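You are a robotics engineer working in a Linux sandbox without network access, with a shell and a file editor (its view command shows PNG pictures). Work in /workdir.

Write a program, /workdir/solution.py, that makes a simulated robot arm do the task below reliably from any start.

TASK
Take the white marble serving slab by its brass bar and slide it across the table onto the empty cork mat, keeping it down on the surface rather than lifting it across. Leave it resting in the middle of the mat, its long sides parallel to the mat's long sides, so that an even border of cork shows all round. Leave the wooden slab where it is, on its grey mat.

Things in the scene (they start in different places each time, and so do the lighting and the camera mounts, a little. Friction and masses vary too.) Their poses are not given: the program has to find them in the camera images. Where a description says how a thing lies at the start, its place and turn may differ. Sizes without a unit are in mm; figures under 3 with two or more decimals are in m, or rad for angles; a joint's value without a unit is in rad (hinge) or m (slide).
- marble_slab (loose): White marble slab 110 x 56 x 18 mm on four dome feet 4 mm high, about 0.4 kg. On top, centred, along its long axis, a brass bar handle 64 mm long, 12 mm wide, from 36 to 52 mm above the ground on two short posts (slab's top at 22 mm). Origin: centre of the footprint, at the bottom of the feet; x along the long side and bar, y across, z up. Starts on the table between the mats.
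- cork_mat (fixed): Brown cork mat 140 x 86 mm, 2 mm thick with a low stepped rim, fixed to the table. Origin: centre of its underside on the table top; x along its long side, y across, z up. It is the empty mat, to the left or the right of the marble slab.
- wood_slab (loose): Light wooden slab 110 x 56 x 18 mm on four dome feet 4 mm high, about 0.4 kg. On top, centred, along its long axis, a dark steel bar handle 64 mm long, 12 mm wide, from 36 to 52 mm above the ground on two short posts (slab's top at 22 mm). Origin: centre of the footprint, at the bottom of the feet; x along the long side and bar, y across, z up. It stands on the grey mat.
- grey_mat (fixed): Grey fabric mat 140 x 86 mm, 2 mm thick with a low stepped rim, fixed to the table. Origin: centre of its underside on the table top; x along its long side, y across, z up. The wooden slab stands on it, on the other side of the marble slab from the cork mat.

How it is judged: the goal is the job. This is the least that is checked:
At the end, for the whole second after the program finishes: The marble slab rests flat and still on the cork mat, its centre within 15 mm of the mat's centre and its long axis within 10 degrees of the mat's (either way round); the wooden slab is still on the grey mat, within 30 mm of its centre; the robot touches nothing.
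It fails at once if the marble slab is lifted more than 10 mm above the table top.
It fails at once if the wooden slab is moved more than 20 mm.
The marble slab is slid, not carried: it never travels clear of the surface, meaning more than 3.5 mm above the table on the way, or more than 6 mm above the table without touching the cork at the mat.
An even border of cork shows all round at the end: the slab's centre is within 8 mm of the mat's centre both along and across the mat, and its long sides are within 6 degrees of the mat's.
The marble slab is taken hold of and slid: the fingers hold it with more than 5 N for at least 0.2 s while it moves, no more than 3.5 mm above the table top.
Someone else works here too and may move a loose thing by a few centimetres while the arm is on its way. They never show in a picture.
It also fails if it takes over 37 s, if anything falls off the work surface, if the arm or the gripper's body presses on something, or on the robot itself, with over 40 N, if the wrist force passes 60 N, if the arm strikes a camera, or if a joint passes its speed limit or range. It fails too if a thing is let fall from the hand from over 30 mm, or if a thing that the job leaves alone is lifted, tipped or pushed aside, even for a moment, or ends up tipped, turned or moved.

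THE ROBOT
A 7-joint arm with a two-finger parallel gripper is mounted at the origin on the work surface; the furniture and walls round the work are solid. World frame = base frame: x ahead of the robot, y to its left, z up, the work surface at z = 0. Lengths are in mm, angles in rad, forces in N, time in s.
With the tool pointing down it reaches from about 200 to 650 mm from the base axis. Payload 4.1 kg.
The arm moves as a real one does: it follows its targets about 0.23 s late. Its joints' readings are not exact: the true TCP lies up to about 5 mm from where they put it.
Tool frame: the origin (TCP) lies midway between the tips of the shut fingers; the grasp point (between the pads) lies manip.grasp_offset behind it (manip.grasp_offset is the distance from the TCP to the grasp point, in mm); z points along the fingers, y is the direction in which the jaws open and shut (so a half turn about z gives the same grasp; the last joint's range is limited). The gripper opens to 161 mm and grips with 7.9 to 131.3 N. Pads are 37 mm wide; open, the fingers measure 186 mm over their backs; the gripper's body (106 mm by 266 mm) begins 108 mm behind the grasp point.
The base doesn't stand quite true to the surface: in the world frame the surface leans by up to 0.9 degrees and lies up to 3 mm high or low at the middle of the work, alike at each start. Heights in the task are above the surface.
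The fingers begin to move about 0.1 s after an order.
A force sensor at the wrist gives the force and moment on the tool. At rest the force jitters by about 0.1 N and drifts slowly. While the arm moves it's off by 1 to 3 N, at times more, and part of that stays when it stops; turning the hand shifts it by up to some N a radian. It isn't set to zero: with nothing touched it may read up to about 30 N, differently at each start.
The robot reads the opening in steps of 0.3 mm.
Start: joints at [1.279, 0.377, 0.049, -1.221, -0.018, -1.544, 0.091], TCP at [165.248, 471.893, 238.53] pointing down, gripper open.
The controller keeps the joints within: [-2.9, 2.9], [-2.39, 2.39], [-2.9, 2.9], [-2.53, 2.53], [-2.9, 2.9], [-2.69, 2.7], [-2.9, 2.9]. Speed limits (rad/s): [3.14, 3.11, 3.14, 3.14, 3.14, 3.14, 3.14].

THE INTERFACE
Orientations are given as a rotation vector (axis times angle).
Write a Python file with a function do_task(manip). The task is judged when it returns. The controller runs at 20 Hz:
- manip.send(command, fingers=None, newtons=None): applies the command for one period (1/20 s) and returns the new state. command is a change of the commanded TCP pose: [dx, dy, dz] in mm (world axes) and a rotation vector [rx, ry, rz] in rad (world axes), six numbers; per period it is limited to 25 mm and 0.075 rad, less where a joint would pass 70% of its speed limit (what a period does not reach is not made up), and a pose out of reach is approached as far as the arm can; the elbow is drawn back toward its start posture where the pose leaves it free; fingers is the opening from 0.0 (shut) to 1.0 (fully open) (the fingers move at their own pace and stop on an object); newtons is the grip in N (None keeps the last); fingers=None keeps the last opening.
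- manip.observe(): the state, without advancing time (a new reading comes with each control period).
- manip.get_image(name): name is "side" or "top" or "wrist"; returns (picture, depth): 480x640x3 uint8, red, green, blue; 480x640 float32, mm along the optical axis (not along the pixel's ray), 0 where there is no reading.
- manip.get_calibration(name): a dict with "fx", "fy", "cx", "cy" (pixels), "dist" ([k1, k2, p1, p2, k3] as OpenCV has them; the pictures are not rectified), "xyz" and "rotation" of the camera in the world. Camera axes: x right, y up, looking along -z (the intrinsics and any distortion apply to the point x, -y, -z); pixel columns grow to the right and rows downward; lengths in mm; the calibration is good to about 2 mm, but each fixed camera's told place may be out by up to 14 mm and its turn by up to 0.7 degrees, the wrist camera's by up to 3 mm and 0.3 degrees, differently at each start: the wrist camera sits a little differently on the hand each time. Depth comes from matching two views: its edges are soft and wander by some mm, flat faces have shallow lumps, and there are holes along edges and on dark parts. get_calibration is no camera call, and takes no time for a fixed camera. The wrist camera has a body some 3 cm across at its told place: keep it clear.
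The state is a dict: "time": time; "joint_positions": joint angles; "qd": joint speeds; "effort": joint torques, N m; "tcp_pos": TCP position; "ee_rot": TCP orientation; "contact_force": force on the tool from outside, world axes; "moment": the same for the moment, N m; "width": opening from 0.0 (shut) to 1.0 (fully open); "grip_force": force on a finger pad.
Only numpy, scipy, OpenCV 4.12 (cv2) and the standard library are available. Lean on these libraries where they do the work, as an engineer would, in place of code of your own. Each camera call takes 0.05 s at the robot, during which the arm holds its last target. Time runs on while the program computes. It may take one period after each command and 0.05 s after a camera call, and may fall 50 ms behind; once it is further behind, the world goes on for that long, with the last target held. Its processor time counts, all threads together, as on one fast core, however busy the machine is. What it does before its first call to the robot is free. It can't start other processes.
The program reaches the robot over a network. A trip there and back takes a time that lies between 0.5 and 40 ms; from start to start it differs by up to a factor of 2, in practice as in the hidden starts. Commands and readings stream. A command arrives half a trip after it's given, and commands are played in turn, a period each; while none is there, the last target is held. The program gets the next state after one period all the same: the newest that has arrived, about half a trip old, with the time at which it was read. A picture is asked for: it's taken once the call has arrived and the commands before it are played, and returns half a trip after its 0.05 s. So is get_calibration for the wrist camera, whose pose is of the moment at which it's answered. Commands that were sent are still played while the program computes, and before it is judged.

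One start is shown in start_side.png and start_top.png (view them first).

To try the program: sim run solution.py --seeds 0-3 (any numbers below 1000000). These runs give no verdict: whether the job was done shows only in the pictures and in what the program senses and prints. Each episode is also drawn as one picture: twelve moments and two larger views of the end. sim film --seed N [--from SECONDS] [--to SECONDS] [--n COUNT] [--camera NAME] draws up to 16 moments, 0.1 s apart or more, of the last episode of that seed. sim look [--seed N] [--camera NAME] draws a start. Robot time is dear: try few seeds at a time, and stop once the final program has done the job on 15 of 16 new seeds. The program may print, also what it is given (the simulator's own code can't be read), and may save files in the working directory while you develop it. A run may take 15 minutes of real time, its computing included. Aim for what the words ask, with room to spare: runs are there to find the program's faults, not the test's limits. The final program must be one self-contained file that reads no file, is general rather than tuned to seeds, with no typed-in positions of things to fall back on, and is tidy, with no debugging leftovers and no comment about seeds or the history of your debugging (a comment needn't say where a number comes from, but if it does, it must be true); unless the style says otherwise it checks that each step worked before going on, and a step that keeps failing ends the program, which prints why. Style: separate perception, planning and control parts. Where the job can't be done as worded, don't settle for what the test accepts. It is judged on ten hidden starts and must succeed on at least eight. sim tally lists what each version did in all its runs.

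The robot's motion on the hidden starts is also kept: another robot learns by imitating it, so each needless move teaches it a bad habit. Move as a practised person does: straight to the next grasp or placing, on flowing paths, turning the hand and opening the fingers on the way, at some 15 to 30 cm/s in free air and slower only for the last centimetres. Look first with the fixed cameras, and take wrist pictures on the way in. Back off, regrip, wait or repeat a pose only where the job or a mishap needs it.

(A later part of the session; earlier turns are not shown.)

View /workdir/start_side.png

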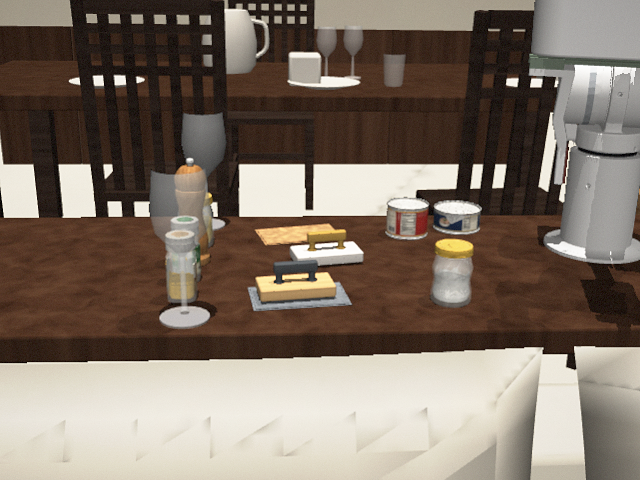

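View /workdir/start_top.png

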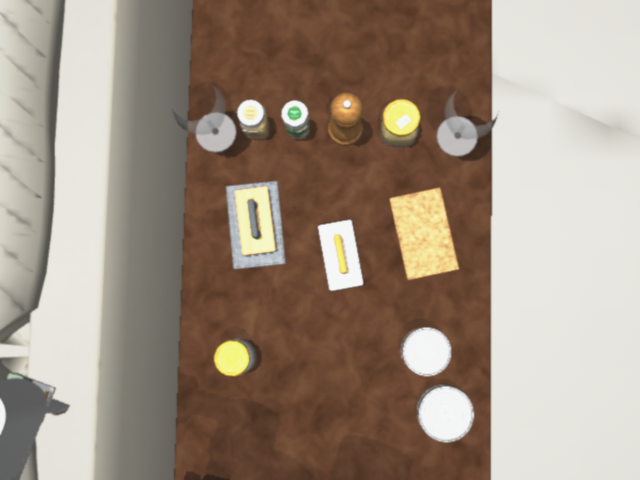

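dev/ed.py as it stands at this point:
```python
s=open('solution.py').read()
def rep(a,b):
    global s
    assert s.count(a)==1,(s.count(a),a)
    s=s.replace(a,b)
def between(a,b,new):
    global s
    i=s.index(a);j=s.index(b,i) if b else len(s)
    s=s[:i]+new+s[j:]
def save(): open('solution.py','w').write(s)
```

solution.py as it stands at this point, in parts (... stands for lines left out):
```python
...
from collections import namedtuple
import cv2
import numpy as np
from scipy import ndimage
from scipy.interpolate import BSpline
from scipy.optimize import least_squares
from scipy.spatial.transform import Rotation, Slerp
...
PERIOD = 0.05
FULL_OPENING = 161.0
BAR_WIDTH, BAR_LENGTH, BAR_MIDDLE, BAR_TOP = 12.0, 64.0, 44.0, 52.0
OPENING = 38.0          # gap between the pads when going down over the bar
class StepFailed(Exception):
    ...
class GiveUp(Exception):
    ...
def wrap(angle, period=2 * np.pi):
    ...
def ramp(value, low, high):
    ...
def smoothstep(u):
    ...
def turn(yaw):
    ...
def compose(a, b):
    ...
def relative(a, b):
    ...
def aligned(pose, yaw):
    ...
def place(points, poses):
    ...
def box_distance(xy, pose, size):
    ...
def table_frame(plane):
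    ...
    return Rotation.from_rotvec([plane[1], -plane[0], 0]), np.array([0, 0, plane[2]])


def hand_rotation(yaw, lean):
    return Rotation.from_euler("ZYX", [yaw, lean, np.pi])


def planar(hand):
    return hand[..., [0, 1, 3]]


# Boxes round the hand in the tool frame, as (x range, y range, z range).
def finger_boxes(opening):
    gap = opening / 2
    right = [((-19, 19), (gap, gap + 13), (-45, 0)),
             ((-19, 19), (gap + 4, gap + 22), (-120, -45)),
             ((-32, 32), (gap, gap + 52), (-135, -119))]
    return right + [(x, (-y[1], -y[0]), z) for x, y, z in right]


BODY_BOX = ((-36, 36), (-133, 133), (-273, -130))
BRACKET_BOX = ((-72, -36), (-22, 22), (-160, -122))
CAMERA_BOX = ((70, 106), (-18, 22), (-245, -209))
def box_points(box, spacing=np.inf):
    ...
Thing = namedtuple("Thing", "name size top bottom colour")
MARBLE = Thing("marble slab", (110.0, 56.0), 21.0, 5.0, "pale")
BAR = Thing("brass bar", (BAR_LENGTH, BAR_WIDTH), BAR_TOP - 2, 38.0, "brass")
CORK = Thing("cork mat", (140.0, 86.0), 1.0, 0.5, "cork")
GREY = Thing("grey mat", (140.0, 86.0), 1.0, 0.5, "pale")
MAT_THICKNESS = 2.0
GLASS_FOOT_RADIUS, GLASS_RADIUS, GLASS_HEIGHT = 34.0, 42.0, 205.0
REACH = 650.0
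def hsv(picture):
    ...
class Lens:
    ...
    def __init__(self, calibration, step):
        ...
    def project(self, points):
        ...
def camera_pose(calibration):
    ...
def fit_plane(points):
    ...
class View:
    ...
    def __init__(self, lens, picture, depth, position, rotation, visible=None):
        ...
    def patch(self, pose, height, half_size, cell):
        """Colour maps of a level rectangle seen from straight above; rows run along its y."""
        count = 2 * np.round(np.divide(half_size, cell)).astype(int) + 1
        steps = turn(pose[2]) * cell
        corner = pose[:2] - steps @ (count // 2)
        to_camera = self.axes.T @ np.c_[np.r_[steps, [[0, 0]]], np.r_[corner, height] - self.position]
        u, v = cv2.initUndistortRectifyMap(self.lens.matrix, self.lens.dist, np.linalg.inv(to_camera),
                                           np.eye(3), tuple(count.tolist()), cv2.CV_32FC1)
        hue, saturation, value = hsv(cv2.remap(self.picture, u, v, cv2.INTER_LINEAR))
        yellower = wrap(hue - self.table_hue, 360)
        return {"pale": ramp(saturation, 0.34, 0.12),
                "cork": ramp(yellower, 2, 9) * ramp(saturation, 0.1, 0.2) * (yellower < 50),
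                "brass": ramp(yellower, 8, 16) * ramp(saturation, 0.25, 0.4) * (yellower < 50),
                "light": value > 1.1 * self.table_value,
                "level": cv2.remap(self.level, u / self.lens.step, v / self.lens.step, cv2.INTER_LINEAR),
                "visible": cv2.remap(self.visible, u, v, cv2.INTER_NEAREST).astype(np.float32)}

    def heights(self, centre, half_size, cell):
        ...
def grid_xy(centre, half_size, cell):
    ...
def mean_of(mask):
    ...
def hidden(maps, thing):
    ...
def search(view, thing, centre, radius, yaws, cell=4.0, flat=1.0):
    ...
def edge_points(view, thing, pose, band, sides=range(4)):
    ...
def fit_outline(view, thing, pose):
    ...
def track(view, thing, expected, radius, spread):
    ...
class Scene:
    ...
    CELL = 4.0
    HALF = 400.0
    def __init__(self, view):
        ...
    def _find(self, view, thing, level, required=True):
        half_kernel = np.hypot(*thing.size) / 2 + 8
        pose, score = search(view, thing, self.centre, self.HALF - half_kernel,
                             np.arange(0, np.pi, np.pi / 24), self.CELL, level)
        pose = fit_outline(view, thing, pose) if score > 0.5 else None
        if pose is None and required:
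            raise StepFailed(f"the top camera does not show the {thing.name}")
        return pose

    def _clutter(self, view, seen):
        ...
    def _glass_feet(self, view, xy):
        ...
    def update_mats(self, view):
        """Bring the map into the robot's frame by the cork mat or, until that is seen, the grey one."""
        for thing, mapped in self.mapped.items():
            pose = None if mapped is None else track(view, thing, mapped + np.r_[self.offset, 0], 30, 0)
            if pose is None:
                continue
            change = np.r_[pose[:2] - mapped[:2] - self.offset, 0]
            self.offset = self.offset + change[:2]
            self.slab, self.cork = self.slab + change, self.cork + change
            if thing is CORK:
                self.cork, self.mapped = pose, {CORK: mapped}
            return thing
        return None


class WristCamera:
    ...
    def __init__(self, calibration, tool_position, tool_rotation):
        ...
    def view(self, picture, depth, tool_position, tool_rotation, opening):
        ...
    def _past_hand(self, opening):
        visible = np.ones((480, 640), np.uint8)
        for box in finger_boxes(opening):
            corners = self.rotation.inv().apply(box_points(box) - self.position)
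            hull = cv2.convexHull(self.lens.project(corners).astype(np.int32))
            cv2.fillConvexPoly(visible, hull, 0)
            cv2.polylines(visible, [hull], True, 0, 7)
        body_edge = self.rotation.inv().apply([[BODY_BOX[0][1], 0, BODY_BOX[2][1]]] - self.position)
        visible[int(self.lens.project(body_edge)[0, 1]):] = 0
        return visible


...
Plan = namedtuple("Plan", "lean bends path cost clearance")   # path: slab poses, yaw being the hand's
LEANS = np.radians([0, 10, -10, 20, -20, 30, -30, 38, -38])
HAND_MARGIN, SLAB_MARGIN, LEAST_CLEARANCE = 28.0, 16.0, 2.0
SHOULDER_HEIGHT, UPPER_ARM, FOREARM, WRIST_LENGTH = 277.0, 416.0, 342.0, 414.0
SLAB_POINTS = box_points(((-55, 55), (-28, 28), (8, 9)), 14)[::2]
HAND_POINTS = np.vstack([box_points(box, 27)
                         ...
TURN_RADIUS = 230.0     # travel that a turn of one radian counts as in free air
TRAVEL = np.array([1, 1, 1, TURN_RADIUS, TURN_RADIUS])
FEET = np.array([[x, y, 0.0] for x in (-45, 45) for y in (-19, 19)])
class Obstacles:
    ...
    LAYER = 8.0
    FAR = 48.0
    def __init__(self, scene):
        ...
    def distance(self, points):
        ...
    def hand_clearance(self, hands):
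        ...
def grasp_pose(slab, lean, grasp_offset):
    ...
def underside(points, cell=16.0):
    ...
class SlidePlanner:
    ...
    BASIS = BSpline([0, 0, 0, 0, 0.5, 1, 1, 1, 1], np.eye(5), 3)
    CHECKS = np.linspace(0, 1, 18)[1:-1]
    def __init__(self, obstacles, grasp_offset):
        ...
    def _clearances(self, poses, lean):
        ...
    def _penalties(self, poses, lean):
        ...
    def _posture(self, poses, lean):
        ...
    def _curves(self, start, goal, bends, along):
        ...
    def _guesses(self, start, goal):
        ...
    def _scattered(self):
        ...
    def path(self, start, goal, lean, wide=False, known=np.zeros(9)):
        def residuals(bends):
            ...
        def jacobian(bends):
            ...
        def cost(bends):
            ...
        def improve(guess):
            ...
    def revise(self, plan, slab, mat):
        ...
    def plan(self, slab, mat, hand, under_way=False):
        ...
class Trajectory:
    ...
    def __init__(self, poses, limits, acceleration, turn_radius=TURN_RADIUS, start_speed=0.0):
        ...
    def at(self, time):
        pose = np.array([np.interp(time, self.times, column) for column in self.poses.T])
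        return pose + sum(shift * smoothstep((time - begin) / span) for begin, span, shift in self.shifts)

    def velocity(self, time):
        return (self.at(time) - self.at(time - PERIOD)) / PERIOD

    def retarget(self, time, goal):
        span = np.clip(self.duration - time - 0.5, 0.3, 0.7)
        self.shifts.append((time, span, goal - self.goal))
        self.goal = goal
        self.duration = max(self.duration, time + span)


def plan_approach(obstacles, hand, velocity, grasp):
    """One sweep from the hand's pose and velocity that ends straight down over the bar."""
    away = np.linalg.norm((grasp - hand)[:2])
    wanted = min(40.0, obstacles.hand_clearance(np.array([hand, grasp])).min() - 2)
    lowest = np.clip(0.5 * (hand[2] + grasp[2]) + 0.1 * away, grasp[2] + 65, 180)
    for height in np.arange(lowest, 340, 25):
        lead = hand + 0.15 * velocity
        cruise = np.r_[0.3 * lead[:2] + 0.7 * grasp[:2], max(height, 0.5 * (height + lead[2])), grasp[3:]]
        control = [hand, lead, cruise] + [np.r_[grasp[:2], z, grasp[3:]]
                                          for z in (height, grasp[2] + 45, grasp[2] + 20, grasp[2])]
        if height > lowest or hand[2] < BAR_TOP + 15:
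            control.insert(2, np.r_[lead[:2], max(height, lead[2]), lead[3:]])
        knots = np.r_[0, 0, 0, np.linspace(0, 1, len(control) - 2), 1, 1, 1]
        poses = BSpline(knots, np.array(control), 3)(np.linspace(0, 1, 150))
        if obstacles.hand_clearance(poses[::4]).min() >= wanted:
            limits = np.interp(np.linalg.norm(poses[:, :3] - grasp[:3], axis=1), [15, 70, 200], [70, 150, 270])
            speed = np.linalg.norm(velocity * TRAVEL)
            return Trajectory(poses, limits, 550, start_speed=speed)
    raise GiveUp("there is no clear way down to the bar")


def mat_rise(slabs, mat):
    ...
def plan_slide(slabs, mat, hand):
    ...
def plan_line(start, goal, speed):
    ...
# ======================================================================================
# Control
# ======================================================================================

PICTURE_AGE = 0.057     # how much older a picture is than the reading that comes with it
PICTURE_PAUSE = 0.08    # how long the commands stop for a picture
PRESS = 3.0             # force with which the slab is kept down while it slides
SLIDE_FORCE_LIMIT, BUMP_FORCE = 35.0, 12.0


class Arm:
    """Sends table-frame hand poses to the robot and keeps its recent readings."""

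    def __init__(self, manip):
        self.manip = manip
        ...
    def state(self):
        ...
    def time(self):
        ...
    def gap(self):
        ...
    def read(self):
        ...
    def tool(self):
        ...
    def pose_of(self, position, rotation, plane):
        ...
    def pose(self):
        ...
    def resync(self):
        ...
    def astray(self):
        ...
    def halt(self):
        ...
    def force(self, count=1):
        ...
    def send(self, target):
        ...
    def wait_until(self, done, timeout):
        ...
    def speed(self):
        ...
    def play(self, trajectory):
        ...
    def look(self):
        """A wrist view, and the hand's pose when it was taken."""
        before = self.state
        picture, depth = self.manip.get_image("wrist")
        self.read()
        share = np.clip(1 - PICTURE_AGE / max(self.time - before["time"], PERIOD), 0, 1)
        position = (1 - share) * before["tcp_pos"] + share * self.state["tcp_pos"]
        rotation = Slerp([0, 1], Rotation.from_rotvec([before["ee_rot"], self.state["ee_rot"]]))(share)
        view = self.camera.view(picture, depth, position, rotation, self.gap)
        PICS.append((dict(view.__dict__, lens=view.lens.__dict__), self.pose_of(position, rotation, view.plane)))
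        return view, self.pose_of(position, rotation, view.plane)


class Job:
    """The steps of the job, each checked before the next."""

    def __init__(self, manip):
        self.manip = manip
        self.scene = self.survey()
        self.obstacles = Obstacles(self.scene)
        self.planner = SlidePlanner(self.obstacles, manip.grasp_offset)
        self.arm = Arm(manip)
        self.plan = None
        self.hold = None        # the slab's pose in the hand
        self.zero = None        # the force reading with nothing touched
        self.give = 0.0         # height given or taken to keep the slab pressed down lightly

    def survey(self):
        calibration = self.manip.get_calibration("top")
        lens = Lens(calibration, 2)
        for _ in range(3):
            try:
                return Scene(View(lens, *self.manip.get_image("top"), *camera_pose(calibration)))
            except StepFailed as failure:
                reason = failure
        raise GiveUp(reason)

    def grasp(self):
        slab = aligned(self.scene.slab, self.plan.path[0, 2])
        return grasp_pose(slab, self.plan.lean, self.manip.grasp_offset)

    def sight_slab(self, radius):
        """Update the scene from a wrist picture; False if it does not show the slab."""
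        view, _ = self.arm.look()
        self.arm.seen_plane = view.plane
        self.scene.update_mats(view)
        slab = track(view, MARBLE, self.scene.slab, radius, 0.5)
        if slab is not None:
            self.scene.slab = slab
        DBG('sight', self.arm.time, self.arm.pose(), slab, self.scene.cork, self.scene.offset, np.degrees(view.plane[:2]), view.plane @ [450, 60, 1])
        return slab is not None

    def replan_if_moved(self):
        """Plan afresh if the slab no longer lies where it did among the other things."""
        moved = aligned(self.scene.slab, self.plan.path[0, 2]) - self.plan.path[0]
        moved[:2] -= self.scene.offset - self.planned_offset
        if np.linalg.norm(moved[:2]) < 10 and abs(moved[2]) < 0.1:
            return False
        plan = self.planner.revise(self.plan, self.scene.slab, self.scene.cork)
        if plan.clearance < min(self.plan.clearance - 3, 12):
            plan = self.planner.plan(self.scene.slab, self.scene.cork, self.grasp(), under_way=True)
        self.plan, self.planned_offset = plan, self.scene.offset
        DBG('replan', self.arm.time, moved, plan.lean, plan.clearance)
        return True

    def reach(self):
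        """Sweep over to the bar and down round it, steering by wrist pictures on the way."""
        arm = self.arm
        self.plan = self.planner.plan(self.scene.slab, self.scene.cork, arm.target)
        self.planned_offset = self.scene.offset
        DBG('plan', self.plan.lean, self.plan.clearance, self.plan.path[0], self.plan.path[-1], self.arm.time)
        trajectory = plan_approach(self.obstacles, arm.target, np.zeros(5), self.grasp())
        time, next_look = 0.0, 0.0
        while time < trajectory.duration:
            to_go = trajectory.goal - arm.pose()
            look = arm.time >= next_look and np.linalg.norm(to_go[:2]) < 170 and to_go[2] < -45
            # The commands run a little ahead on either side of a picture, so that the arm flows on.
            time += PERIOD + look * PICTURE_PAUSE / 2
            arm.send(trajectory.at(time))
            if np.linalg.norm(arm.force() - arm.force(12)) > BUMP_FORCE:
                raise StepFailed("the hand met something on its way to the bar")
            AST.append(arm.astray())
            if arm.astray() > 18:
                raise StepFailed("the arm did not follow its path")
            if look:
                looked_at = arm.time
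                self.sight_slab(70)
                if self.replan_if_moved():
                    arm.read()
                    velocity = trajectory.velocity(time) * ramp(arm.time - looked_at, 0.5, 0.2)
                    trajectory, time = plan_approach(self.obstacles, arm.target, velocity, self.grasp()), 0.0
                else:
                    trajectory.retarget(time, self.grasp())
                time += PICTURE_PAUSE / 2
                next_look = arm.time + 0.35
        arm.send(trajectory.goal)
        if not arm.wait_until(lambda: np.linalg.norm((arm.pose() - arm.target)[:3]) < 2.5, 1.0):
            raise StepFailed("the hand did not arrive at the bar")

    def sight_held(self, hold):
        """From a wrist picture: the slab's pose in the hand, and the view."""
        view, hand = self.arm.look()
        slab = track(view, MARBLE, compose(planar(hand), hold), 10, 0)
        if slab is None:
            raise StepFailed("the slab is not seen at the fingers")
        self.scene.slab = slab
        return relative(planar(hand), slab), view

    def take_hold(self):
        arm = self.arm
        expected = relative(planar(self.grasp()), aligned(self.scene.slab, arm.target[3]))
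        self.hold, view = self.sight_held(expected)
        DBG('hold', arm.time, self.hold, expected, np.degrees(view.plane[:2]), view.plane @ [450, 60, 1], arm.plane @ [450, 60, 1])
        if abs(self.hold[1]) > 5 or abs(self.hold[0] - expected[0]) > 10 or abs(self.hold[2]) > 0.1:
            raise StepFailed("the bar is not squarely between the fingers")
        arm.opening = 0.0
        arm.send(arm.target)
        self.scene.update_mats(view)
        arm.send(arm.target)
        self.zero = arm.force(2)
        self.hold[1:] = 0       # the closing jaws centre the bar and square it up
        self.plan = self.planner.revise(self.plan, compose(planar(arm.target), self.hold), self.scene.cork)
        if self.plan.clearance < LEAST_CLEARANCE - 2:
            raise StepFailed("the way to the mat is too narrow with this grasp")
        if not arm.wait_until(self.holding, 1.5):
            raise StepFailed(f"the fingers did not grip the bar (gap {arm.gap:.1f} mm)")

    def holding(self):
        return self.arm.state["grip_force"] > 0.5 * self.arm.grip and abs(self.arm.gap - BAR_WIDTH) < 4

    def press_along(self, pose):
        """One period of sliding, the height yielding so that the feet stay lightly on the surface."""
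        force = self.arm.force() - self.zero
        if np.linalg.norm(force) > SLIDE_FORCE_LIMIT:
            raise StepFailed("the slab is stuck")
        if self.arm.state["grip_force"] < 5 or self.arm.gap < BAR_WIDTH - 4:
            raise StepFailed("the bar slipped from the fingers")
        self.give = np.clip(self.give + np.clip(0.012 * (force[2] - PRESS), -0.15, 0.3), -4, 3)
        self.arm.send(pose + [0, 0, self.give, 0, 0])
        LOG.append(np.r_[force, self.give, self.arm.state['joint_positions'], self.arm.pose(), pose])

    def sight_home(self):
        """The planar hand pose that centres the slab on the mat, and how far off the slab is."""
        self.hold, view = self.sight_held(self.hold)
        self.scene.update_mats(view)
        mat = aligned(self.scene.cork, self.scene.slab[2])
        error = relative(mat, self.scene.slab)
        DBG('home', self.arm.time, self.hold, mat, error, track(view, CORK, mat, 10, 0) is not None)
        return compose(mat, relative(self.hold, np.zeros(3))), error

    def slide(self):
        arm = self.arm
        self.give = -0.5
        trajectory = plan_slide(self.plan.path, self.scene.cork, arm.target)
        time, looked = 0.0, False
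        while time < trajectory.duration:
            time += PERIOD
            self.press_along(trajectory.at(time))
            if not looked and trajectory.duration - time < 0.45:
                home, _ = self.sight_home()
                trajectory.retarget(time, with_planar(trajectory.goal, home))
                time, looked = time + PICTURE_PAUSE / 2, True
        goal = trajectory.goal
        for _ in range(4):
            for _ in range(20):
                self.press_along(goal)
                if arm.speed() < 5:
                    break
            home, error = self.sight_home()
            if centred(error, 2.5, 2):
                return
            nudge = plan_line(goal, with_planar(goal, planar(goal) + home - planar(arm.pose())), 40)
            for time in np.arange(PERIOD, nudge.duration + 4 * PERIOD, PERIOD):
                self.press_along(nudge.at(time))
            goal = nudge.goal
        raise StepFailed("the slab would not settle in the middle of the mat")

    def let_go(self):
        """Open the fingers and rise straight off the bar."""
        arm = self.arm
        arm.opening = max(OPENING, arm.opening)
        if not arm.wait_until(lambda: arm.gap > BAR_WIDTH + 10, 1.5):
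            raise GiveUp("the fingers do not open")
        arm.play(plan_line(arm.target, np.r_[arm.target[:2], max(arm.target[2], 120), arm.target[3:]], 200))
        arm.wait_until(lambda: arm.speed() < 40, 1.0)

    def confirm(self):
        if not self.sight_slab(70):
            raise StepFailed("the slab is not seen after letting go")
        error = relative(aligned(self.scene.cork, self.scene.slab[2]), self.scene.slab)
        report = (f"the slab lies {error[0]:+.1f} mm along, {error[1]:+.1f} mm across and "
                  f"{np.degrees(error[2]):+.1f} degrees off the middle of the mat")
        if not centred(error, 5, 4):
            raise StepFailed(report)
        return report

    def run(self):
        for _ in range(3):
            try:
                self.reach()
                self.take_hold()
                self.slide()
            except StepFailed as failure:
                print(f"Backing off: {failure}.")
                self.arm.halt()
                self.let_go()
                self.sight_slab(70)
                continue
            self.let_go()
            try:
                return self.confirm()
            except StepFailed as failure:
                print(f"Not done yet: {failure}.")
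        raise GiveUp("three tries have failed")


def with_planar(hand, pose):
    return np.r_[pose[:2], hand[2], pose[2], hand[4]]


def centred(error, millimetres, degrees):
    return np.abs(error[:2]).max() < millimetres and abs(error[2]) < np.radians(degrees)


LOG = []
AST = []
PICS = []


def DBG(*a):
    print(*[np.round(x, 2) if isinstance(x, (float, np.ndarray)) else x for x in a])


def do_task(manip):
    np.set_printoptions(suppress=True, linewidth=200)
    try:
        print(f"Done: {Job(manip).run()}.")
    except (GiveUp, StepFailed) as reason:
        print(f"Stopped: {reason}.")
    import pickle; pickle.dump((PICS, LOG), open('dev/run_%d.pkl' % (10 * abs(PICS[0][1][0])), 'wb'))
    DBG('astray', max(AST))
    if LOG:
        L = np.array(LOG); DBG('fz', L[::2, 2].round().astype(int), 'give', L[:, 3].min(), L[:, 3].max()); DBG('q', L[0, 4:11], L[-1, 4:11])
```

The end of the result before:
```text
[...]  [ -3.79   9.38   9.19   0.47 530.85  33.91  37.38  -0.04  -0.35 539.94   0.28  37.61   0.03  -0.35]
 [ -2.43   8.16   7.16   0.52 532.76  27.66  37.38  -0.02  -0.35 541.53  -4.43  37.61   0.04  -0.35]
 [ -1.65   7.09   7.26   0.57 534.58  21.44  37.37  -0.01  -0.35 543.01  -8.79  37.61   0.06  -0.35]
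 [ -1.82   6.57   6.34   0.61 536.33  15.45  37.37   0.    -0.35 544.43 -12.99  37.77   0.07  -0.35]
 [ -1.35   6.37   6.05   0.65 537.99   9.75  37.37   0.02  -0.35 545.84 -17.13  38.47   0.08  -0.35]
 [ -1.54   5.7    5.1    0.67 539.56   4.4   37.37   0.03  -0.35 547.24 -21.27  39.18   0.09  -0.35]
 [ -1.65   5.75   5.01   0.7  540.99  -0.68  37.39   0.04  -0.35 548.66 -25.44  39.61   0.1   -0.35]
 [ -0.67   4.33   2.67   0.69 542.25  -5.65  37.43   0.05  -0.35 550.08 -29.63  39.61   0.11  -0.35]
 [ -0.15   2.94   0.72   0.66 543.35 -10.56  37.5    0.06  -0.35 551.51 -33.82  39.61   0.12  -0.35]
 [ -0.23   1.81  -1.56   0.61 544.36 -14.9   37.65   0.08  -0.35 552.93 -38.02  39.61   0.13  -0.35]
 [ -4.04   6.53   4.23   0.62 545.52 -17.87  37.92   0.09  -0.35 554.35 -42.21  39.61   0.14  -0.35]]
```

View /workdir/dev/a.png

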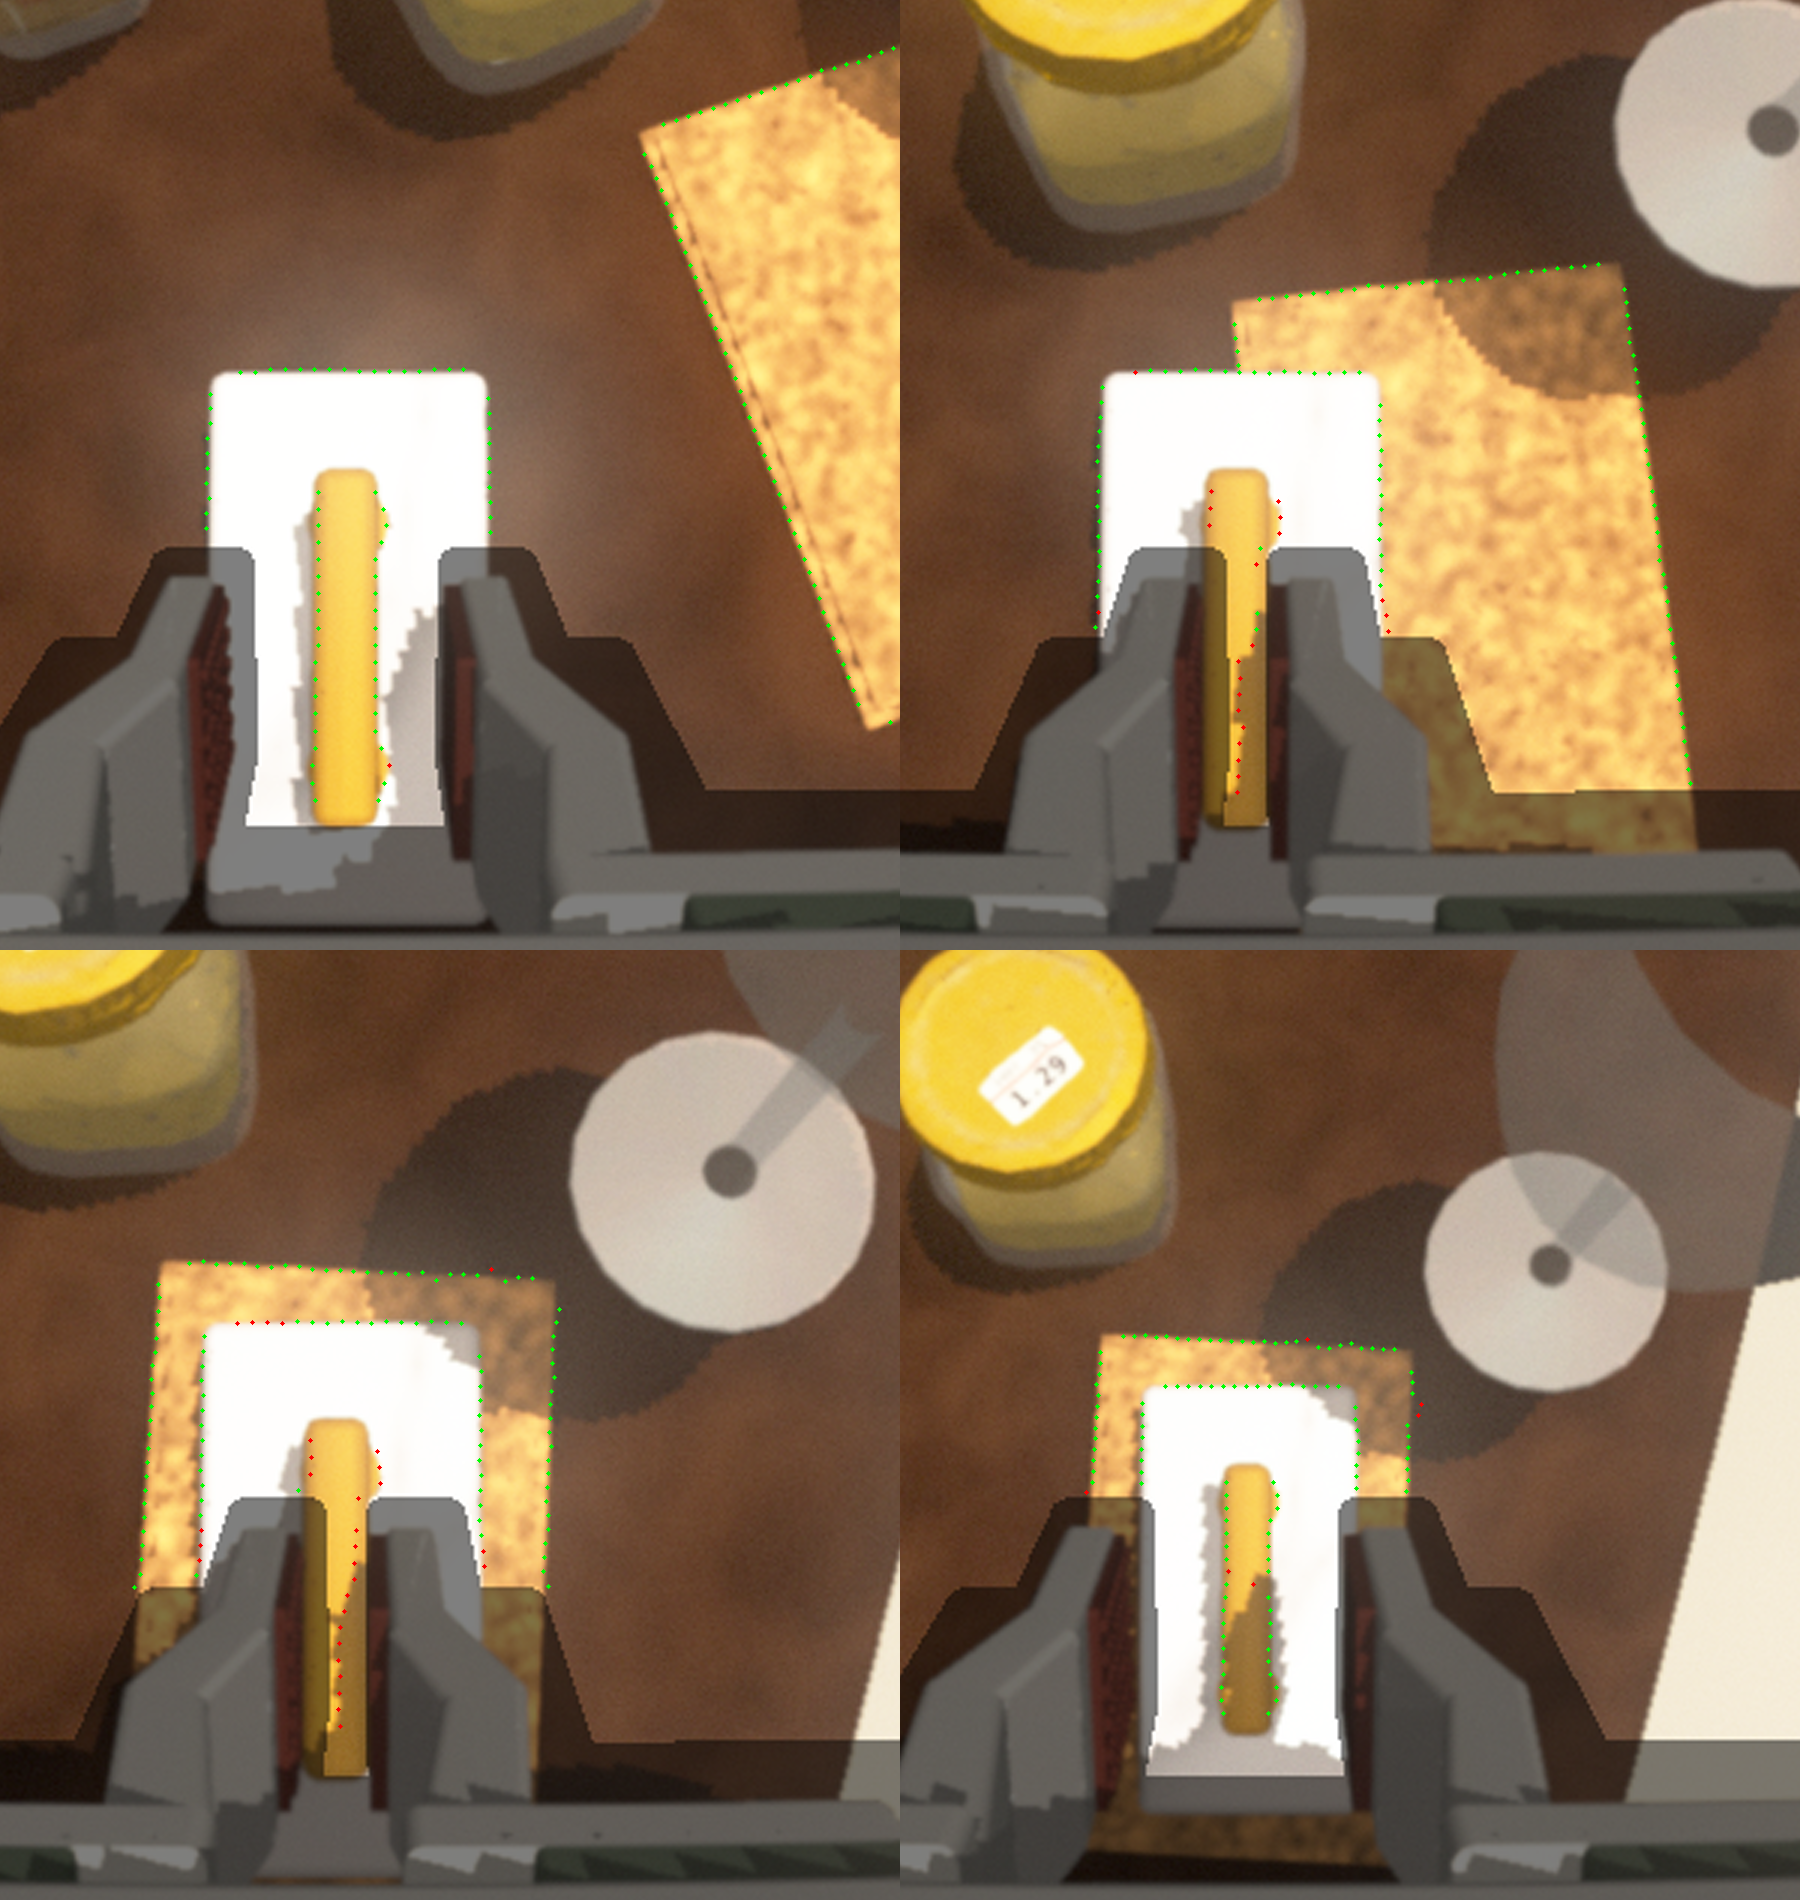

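```bash
cd /workdir; cat > dev/e6.py <<'E'
from ed import *
rep('"brass": ramp(yellower, 8, 16)','"brass": ramp(yellower, 4, 9)')
rep('''        for box in finger_boxes(opening):
            corners''','''        held_bar = [((-32, 32), (-8, 8), (-135, 0))] if opening < BAR_WIDTH + 4 else []
        for box in finger_boxes(opening) + held_bar:
            corners''')
rep('''        pose = fit_outline(view, thing, pose) if score > 0.5 else None
        if pose is None and required:
''','''        fitted = fit_outline(view, thing, pose) if score > 0.5 else None
        pose = pose if fitted is None and score > 0.7 else fitted
        if pose is None and required:
''')
rep('''            return thing
        return None
''','''            return
''')
rep('''        lead = hand + 0.15 * velocity
''','')
rep('''    for height in np.arange(lowest''','''    lead = hand + 0.15 * velocity
    lead[2] = max(lead[2], min(hand[2], BAR_TOP + 30))
    for height in np.arange(lowest''')
rep("if height > lowest or hand[2] < BAR_TOP + 15:","if height > lowest or hand[2] < BAR_TOP + 30:")
rep('''    def retarget(''','''    def last_above(self, height):
        """When the hand comes down through height for the last time."""
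        return self.times[np.flatnonzero(self.poses[:, 2] > height)[-1]]

    def retarget(''')
rep('''        PICS.append((dict(view.__dict__, lens=view.lens.__dict__), self.pose_of(position, rotation, view.plane)))
''','')
rep('''def planar(hand):
    return hand[..., [0, 1, 3]]
''','''def planar(hand):
    return hand[[0, 1, 3]]


def with_planar(hand, pose):
    return np.r_[pose[:2], hand[2], pose[2], hand[4]]


def centred(error, millimetres, degrees):
    return np.abs(error[:2]).max() < millimetres and abs(error[2]) < np.radians(degrees)
''')
rep("SLIDE_FORCE_LIMIT, BUMP_FORCE = 35.0, 12.0\n","SHORTFALL = 1.0         # how far friction holds the slab back from where it is sent\nSLIDE_FORCE_LIMIT, BUMP_FORCE = 38.0, 12.0\nLAST_START = 26.0       # no new try is begun later than this, in s\n")
between("class Job:",None,'''class Job:
    """The steps of the job, each checked before the next."""

    def __init__(self, manip):
        self.manip = manip
        self.scene = self.survey()
        self.obstacles = Obstacles(self.scene)
        self.planner = SlidePlanner(self.obstacles, manip.grasp_offset)
        self.arm = Arm(manip)
        self.plan = None
        self.planned_offset = None      # the scene's offset when the plan was made
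        self.hold = None                # the slab's pose in the hand
        self.zero = None                # the force reading with nothing touched
        self.give = 0.0                 # height given or taken to keep the slab pressed down lightly

    def survey(self):
        calibration = self.manip.get_calibration("top")
        lens = Lens(calibration, 2)
        for _ in range(3):
            try:
                return Scene(View(lens, *self.manip.get_image("top"), *camera_pose(calibration)))
            except StepFailed as failure:
                reason = failure
        raise GiveUp(reason)

    def sight_slab(self):
        """Update the scene from a wrist picture; False if it does not show the slab."""
        view, _ = self.arm.look()
        self.arm.seen_plane = view.plane
        self.scene.update_mats(view)
        slab = track(view, MARBLE, self.scene.slab, 70, 0.5)
        if slab is not None:
            self.scene.slab = slab
        return slab is not None

    def sight_at_fingers(self):
        """Update the scene, and the slab's pose in the hand, from a wrist picture."""
        view, hand = self.arm.look()
        self.scene.update_mats(view)
        slab = track(view, MARBLE, compose(planar(hand), self.hold), 10, 0)
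        if slab is None:
            raise StepFailed("the slab is not seen at the fingers")
        self.scene.slab, self.hold = slab, relative(planar(hand), slab)

    def grasp(self):
        slab = aligned(self.scene.slab, self.plan.path[0, 2])
        return grasp_pose(slab, self.plan.lean, self.manip.grasp_offset)

    def home(self):
        """The planar hand pose that has the held slab in the middle of the mat."""
        return compose(aligned(self.scene.cork, self.plan.path[-1, 2]), relative(self.hold, np.zeros(3)))

    def error(self):
        """The slab's pose on the mat."""
        return relative(aligned(self.scene.cork, self.scene.slab[2]), self.scene.slab)

    def adopt(self, plan):
        self.plan, self.planned_offset = plan, self.scene.offset
        print(f"Plan: lean the hand {np.degrees(plan.lean):.0f} degrees, turn the slab "
              f"{np.degrees(plan.path[-1, 2] - plan.path[0, 2]):.0f} degrees, clearance {plan.clearance:.0f} mm.")

    def replan_if_moved(self):
        """Plan afresh if the slab no longer lies where it did among the other things."""
        moved = aligned(self.scene.slab, self.plan.path[0, 2]) - self.plan.path[0]
        moved[:2] -= self.scene.offset - self.planned_offset
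        if centred(moved, 8, 6):
            return False
        print(f"The slab lies {np.linalg.norm(moved[:2]):.0f} mm from where it was seen before.")
        plan = self.planner.revise(self.plan, self.scene.slab, self.scene.cork)
        if plan.clearance < np.clip(self.plan.clearance - 3, LEAST_CLEARANCE, 10):
            plan = self.planner.plan(self.scene.slab, self.scene.cork, self.grasp(), under_way=True)
        self.adopt(plan)
        return True

    def reach(self):
        """Sweep over to the bar and down round it, steering by wrist pictures on the way."""
        arm = self.arm
        self.adopt(self.planner.plan(self.scene.slab, self.scene.cork, arm.target, self.plan is not None))
        trajectory = plan_approach(self.obstacles, arm.target, np.zeros(5), self.grasp())
        time, looked_at, cleared = 0.0, -np.inf, False
        while time < trajectory.duration:
            # The last picture is taken just before the finger tips pass the top of the bar.
            to_last = trajectory.last_above(trajectory.poses[-1, 2] + 42) - time
            near = np.linalg.norm((trajectory.goal - arm.pose())[:2]) < 170
            look = not cleared and (to_last <= 0 or (near and to_last > 0.25 and arm.time > looked_at + 0.5))
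            # The commands run a little ahead on either side of a picture, so that the arm flows on.
            time += PERIOD + look * PICTURE_PAUSE / 2
            arm.send(trajectory.at(time))
            if np.linalg.norm(arm.force() - arm.force(12)) > BUMP_FORCE:
                raise StepFailed("the hand met something on its way to the bar")
            if arm.astray() > 14:
                raise StepFailed("the arm did not follow its path")
            if not look:
                continue
            looked_at, cleared = arm.time, to_last <= 0
            if not self.sight_slab() and cleared:
                raise StepFailed("the slab is not seen below the hand")
            if self.replan_if_moved():
                arm.read()
                velocity = trajectory.velocity(time) * ramp(arm.time - looked_at, 0.5, 0.2)
                trajectory = plan_approach(self.obstacles, arm.target, velocity, self.grasp())
                time, cleared = 0.0, False
            else:
                trajectory.retarget(time, self.grasp())
            time += PICTURE_PAUSE / 2
        if not arm.wait_until(lambda: np.linalg.norm((arm.pose() - arm.target)[:3]) < 4, 1.0):
            raise StepFailed("the hand did not arrive at the bar")

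    def take_hold(self):
        arm = self.arm
        self.hold = expected = relative(planar(self.grasp()), aligned(self.scene.slab, arm.target[3]))
        self.sight_at_fingers()
        if not centred(self.hold - expected, 6, 6):
            raise StepFailed("the bar is not squarely between the fingers")
        arm.opening = 0.0
        arm.send(arm.target)
        self.hold[1:] = 0       # the closing jaws centre the bar and square it up
        self.plan = self.planner.revise(self.plan, compose(planar(arm.target), self.hold), self.scene.cork)
        if self.plan.clearance < 0:
            raise StepFailed("the way to the mat is too narrow with this grasp")
        arm.send(arm.target)
        self.zero = arm.force()
        if not arm.wait_until(self.holding, 1.5):
            raise StepFailed(f"the fingers did not grip the bar (gap {arm.gap:.1f} mm)")

    def holding(self):
        return self.arm.state["grip_force"] > 0.5 * self.arm.grip and abs(self.arm.gap - BAR_WIDTH) < 4

    def press_along(self, pose):
        """One period of sliding, the height yielding so that the feet stay lightly on the surface."""
        force = self.arm.force() - self.zero
        if np.linalg.norm(force) > SLIDE_FORCE_LIMIT:
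            raise StepFailed("the slab is stuck")
        if self.arm.state["grip_force"] < 5 or self.arm.gap < BAR_WIDTH - 4:
            raise StepFailed("the bar slipped from the fingers")
        self.give = np.clip(self.give + np.clip(0.015 * (force[2] - PRESS), -0.15, 0.3), -4, 3)
        self.arm.send(pose + [0, 0, self.give, 0, 0])

    def slide(self):
        """Slide the slab home, aiming the last centimetres by a wrist picture; returns the last pose sent."""
        self.give = -0.3
        trajectory = plan_slide(self.plan.path, self.scene.cork, self.arm.target)
        time, aimed = 0.0, False
        while time < trajectory.duration:
            time += PERIOD
            self.press_along(trajectory.at(time))
            if not aimed and trajectory.duration - time < 0.45:
                self.sight_at_fingers()
                goal = with_planar(trajectory.goal, self.home())
                onward = (goal - self.arm.pose())[:2]
                goal[:2] += SHORTFALL * onward / max(np.linalg.norm(onward), 1)
                trajectory.retarget(time, goal)
                time, aimed = time + PICTURE_PAUSE / 2, True
        return trajectory.goal

    def settle(self, goal):
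        """Check the border of cork before letting go, and nudge the slab if it is uneven."""
        for _ in range(4):
            for _ in range(20):
                self.press_along(goal)
                if self.arm.speed() < 8:
                    break
            self.sight_at_fingers()
            if centred(self.error(), 3, 2):
                return
            print(f"Nudging: {self.describe()}.")
            nudge = plan_line(goal, with_planar(goal, planar(goal) + self.home() - planar(self.arm.pose())), 40)
            for time in np.arange(PERIOD, nudge.duration + 5 * PERIOD, PERIOD):
                self.press_along(nudge.at(time))
            goal = nudge.goal
        raise StepFailed("the slab would not settle in the middle of the mat")

    def let_go(self, height=120.0):
        """Open the fingers and rise straight off the bar."""
        arm = self.arm
        arm.opening = OPENING
        if not arm.wait_until(lambda: arm.gap > BAR_WIDTH + 10, 1.5):
            raise GiveUp("the fingers do not open")
        arm.play(plan_line(arm.target, np.r_[arm.target[:2], max(arm.target[2], height), arm.target[3:]], 200))
        arm.wait_until(lambda: arm.speed() < 40, 1.0)

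    def find_again(self):
        """Look for the slab from above it, and from higher up if need be."""
        if not self.sight_slab():
            self.let_go(230.0)
            if not self.sight_slab():
                raise GiveUp("the slab is no longer to be seen")

    def describe(self):
        along, across, skew = self.error()
        return (f"the slab lies {along:+.1f} mm along, {across:+.1f} mm across and "
                f"{np.degrees(skew):+.1f} degrees off the middle of the mat")

    def run(self):
        for _ in range(3):
            try:
                self.reach()
                self.take_hold()
                self.settle(self.slide())
            except StepFailed as failure:
                print(f"Backing off: {failure}.")
                self.arm.halt()
            self.let_go()
            self.find_again()
            if centred(self.error(), 5, 4):
                return
            if self.arm.time > LAST_START:
                raise GiveUp(f"there is no time for another try, and {self.describe()}")
        raise GiveUp(f"three tries have failed, and {self.describe()}")


def do_task(manip):
    try:
        job = Job(manip)
        job.run()
        print(f"Done: {job.describe()}.")
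    except (GiveUp, StepFailed) as reason:
        print(f"Stopped: {reason}.")
''')
save()
E
python3 dev/e6.py
cat > dev/dbg_tail.py <<'E'

import pickle
LOG=[];PICS=[];ALL=[]
_press=Job.press_along
def press(self,pose):
    _press(self,pose); LOG.append(np.r_[self.arm.force()-self.zero,self.give,self.arm.state['joint_positions'],self.arm.pose(),pose])
Job.press_along=press
_look=Arm.look
def look(self):
    v,h=_look(self); PICS.append((dict(v.__dict__,lens=v.lens.__dict__),h)); ALL[:]=[self]; return v,h
Arm.look=look
_track=track
TR=[]
def track(view,thing,*a):
    r=_track(view,thing,*a); TR.append((len(PICS),thing.name[0].upper() if r is not None else thing.name[0])); return r
_do=do_task
def do_task(manip):
    _do(manip); np.set_printoptions(precision=2,suppress=True,linewidth=200)
    print([(int(h[2]),''.join(c for k,c in TR if k==i+1)) for i,(v,h) in enumerate(PICS)])
    if LOG:
        L=np.array(LOG);print('fz',L[::2,2].round().astype(int),'give',L[:,3].min().round(1),L[:,3].max().round(1),'q',L[-1,4:11])
    if ALL:
        S=ALL[0].states;t=np.array([s['time'] for s in S]);p=np.array([s['tcp_pos'] for s in S]);tt=np.arange(0,t[-1],.15)
        print('v',(np.linalg.norm(np.diff([np.interp(tt,t,c) for c in p.T]),axis=0)/1.5).round().astype(int))
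        pickle.dump((PICS,LOG),open('dev/run_%d.pkl'%(10*abs(PICS[0][1][0])),'wb'))
E
cat solution.py dev/dbg_tail.py > dbg.py;  OMP_NUM_THREADS=1 python3 dev/t.py | grep -vc lean; sim run dbg.py --seeds 0,1,9,24,25,29
```

```text
0
seed 0: ran (10.02 s, 0.14 s of it while the program computed)
  peaks (forces smoothed over 0.04 s; joint_speed as a share of its limit): {'wrist_N': 7.98, 'joint_speed': 0.3}
  printed:
    Plan: lean the hand 0 degrees, turn the slab -93 degrees, clearance 19 mm.
    Nudging: the slab lies +3.5 mm along, -1.7 mm across and +0.2 degrees off the middle of the mat.
    Done: the slab lies +0.8 mm along, -0.4 mm across and -0.0 degrees off the middle of the mat.
    [(201, 'CM'), (151, 'CM'), (93, 'CM'), (37, 'CM'), (36, 'cM'), (36, 'CM'), (36, 'CM'), (119, 'CM')]
    fz [4 5 4 3 1 1 1 1 1 1 2 1 0 0 0 1 2 2 3 3 3 3 3 3 3 3 3 3 3] give -1.1 -0.2 q [ 0.76  0.51 -0.3  -1.69  0.18 -0.97  0.64]
    v [ 0  0  0  3 10 17 24 26 27 27 27 27 27 27 23 23 20 18 14 14 12  9  8  6  2  1  0  0  0  1  3  6  7  6  6  7  6  6  6  5  5  5  3  1  0  0  1  1  0  2  1  1  4 12 16 14  7  2]
seed 1: ran (9.68 s, 0.14 s of it while the program computed)
  peaks (forces smoothed over 0.04 s; joint_speed as a share of its limit): {'wrist_N': 17.4, 'joint_speed': 0.26}
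  printed:
    Plan: lean the hand -20 degrees, turn the slab 20 degrees, clearance 19 mm.
    Done: the slab lies +0.5 mm along, -0.7 mm across and -0.2 degrees off the middle of the mat.
    [(200, 'CM'), (157, 'CM'), (101, 'CM'), (40, 'CM'), (40, 'CM'), (40, 'CM'), (118, 'CM')]
    fz [ 1  5 12 14  8  6  9  6  5  4  0  3  0 -2 -2 -1 -1  1  1  0  0] give -0.5 0.8 q [-0.19  0.44  0.04 -1.8   0.19 -0.59 -0.52]
    v [ 0  0  0  2  7 13 18 20 20 21 21 21 21 22 22 23 24 25 21 24 23 20 15 14 11  9  8  6  2  1  0  0  0  1  5 10 13 12 10  8 10  7  8  8  4  1  1  1  0  0  4 11 16 13  6]
seed 9: ran (18.23 s, 0.12 s of it while the program computed)
  peaks (forces smoothed over 0.04 s; joint_speed as a share of its limit): {'wrist_N': 43.23, 'joint_speed': 0.22}; upsets: ['marble_slab was moved 22 mm at 3.5 s']
  printed:
    Plan: lean the hand -10 degrees, turn the slab 70 degrees, clearance 29 mm.
    The slab lies 21 mm from where it was seen before.
    Plan: lean the hand -10 degrees, turn the slab 70 degrees, clearance 21 mm.
    Backing off: the slab is stuck.
    Plan: lean the hand -10 degrees, turn the slab 67 degrees, clearance 26 mm.
    Backing off: the slab is stuck.
    Plan: lean the hand -10 degrees, turn the slab 66 degrees, clearance 28 mm.
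    Backing off: the slab is stuck.
    Stopped: three tries have failed, and the slab lies -115.6 mm along, +11.9 mm across and -65.3 degrees off the middle of the mat.
    [(199, 'CM'), (165, 'CM'), (97, 'CM'), (38, 'CM'), (118, 'CM'), (119, 'CM'), (93, 'CM'), (38, 'CM'), (118, 'CM'), (119, 'CM'), (93, 'CM'), (38, 'CM'), (118, 'CM')]
    fz [ 0  0  4 13 26  3  6 14 25 39  3  5 17 35] give -0.5 0.8 q [ 0.4   0.37 -0.19 -1.95 -0.14 -0.78  1.3 ]
    v [ 0  0  0  2  6 10 14 15 16 16 16 16 16 17 17 17 17 18 19 20 22 20 22 21 20 16 14 11 10  9  8  6  3  1  0  0  0  0  2  3  4  3  1  0  0  2  0  1  7 14 16 12  5  1  0  2  8 12 10  8  8  5  2  1  0  0
      0  0  2  3  1  2  1  0  1  1  0  4 10 16 15  8  3  1  0  4 11 12  9  8  7  4  1  0  0  0  0  1  2  1  1  1  0  0  2  0  1  7 13 16 12  5]
seed 24: ran (9.12 s, 0.07 s of it while the program computed)
  peaks (forces smoothed over 0.04 s; joint_speed as a share of its limit): {'wrist_N': 22.33, 'joint_speed': 0.2}; upsets: ['marble_slab was moved 35 mm at 2.5 s']
  printed:
    Plan: lean the hand 0 degrees, turn the slab 10 degrees, clearance 9 mm.
    The slab lies 34 mm from where it was seen before.
    Plan: lean the hand 0 degrees, turn the slab 10 degrees, clearance 9 mm.
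    Done: the slab lies +1.7 mm along, +0.2 mm across and -0.1 degrees off the middle of the mat.
    [(199, 'CM'), (161, 'CM'), (96, 'CM'), (36, 'CM'), (36, 'CM'), (36, 'CM'), (117, 'CM')]
    fz [ 0  0  7 18 15 -5  3  2 -1  0  0  0 -1 -1  1] give -0.7 0.3 q [-0.03  0.44 -0.17 -1.78  0.09 -0.93 -0.24]
    v [ 0  0  1  6 11 17 20 21 21 21 21 22 22 22 23 23 24 24 23 23 21 18 16 14 12  9  8  6  2  1  0  0  0  1  4  9  9  9  7  9  6  2  0  1  1  1  3 10 15 15  9]
seed 25: ran (10.57 s, 0.07 s of it while the program computed)
  peaks (forces smoothed over 0.04 s; joint_speed as a share of its limit): {'wrist_N': 14.79, 'joint_speed': 0.2}
  printed:
    Plan: lean the hand 0 degrees, turn the slab 8 degrees, clearance 11 mm.
    Done: the slab lies -0.4 mm along, +0.2 mm across and -0.6 degrees off the middle of the mat.
    [(195, 'CM'), (148, 'CM'), (99, 'CM'), (37, 'cM'), (36, 'cM'), (36, 'CM'), (118, 'CM')]
    fz [-1 -1  0  1  1  3  2  3  3  4  3  3  4  4  5  5  3  8  8  1  2  2  3  4  4  4  4] give -0.8 -0.4 q [ 0.48  0.66  0.   -1.38 -0.   -1.11  0.56]
    v [ 0  0  0  5 11 17 20 21 22 22 22 22 22 23 23 23 24 25 26 25 21 21 20 17 14 13 10  9  7  4  2  1  0  0  1  3  8 12 14 15 15 15 13 11  8  9 11  6  7  5  2  0  0  2  0  2  7 14 16 11  5]
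seed 29: ran (8.82 s, 0.09 s of it while the program computed)
  peaks (forces smoothed over 0.04 s; joint_speed as a share of its limit): {'wrist_N': 11.22, 'joint_speed': 0.22}
  printed:
    Plan: lean the hand 0 degrees, turn the slab -23 degrees, clearance 33 mm.
    Done: the slab lies +0.7 mm along, -1.9 mm across and -0.5 degrees off the middle of the mat.
    [(198, 'CM'), (156, 'CM'), (99, 'CM'), (37, 'CM'), (36, 'CM'), (36, 'CM'), (117, 'CM')]
    fz [ 0  0  3  5  3  4  1 -1  3  5  5  6  5  4  7] give -0.6 -0.2 q [ 0.01  0.54 -0.23 -1.64  0.14 -0.99 -0.34]
    v [ 0  0  1  6 13 19 23 25 25 25 25 25 25 26 26 26 26 24 23 20 17 15 13 10  9  7  4  1  1  0  0  0  3  7 10  8  6  8  7  4  1  1  2  1  3 10 15 15  9  3]
seed 0 drawn, picture: /workdir/pics/film_36_0.png
seed 1 drawn, picture: /workdir/pics/film_36_1.png
seed 9 drawn, picture: /workdir/pics/film_36_9.png
seed 24 drawn, picture: /workdir/pics/film_36_24.png
seed 25 drawn, picture: /workdir/pics/film_36_25.png
seed 29 drawn, picture: /workdir/pics/film_36_29.png
6 run
```

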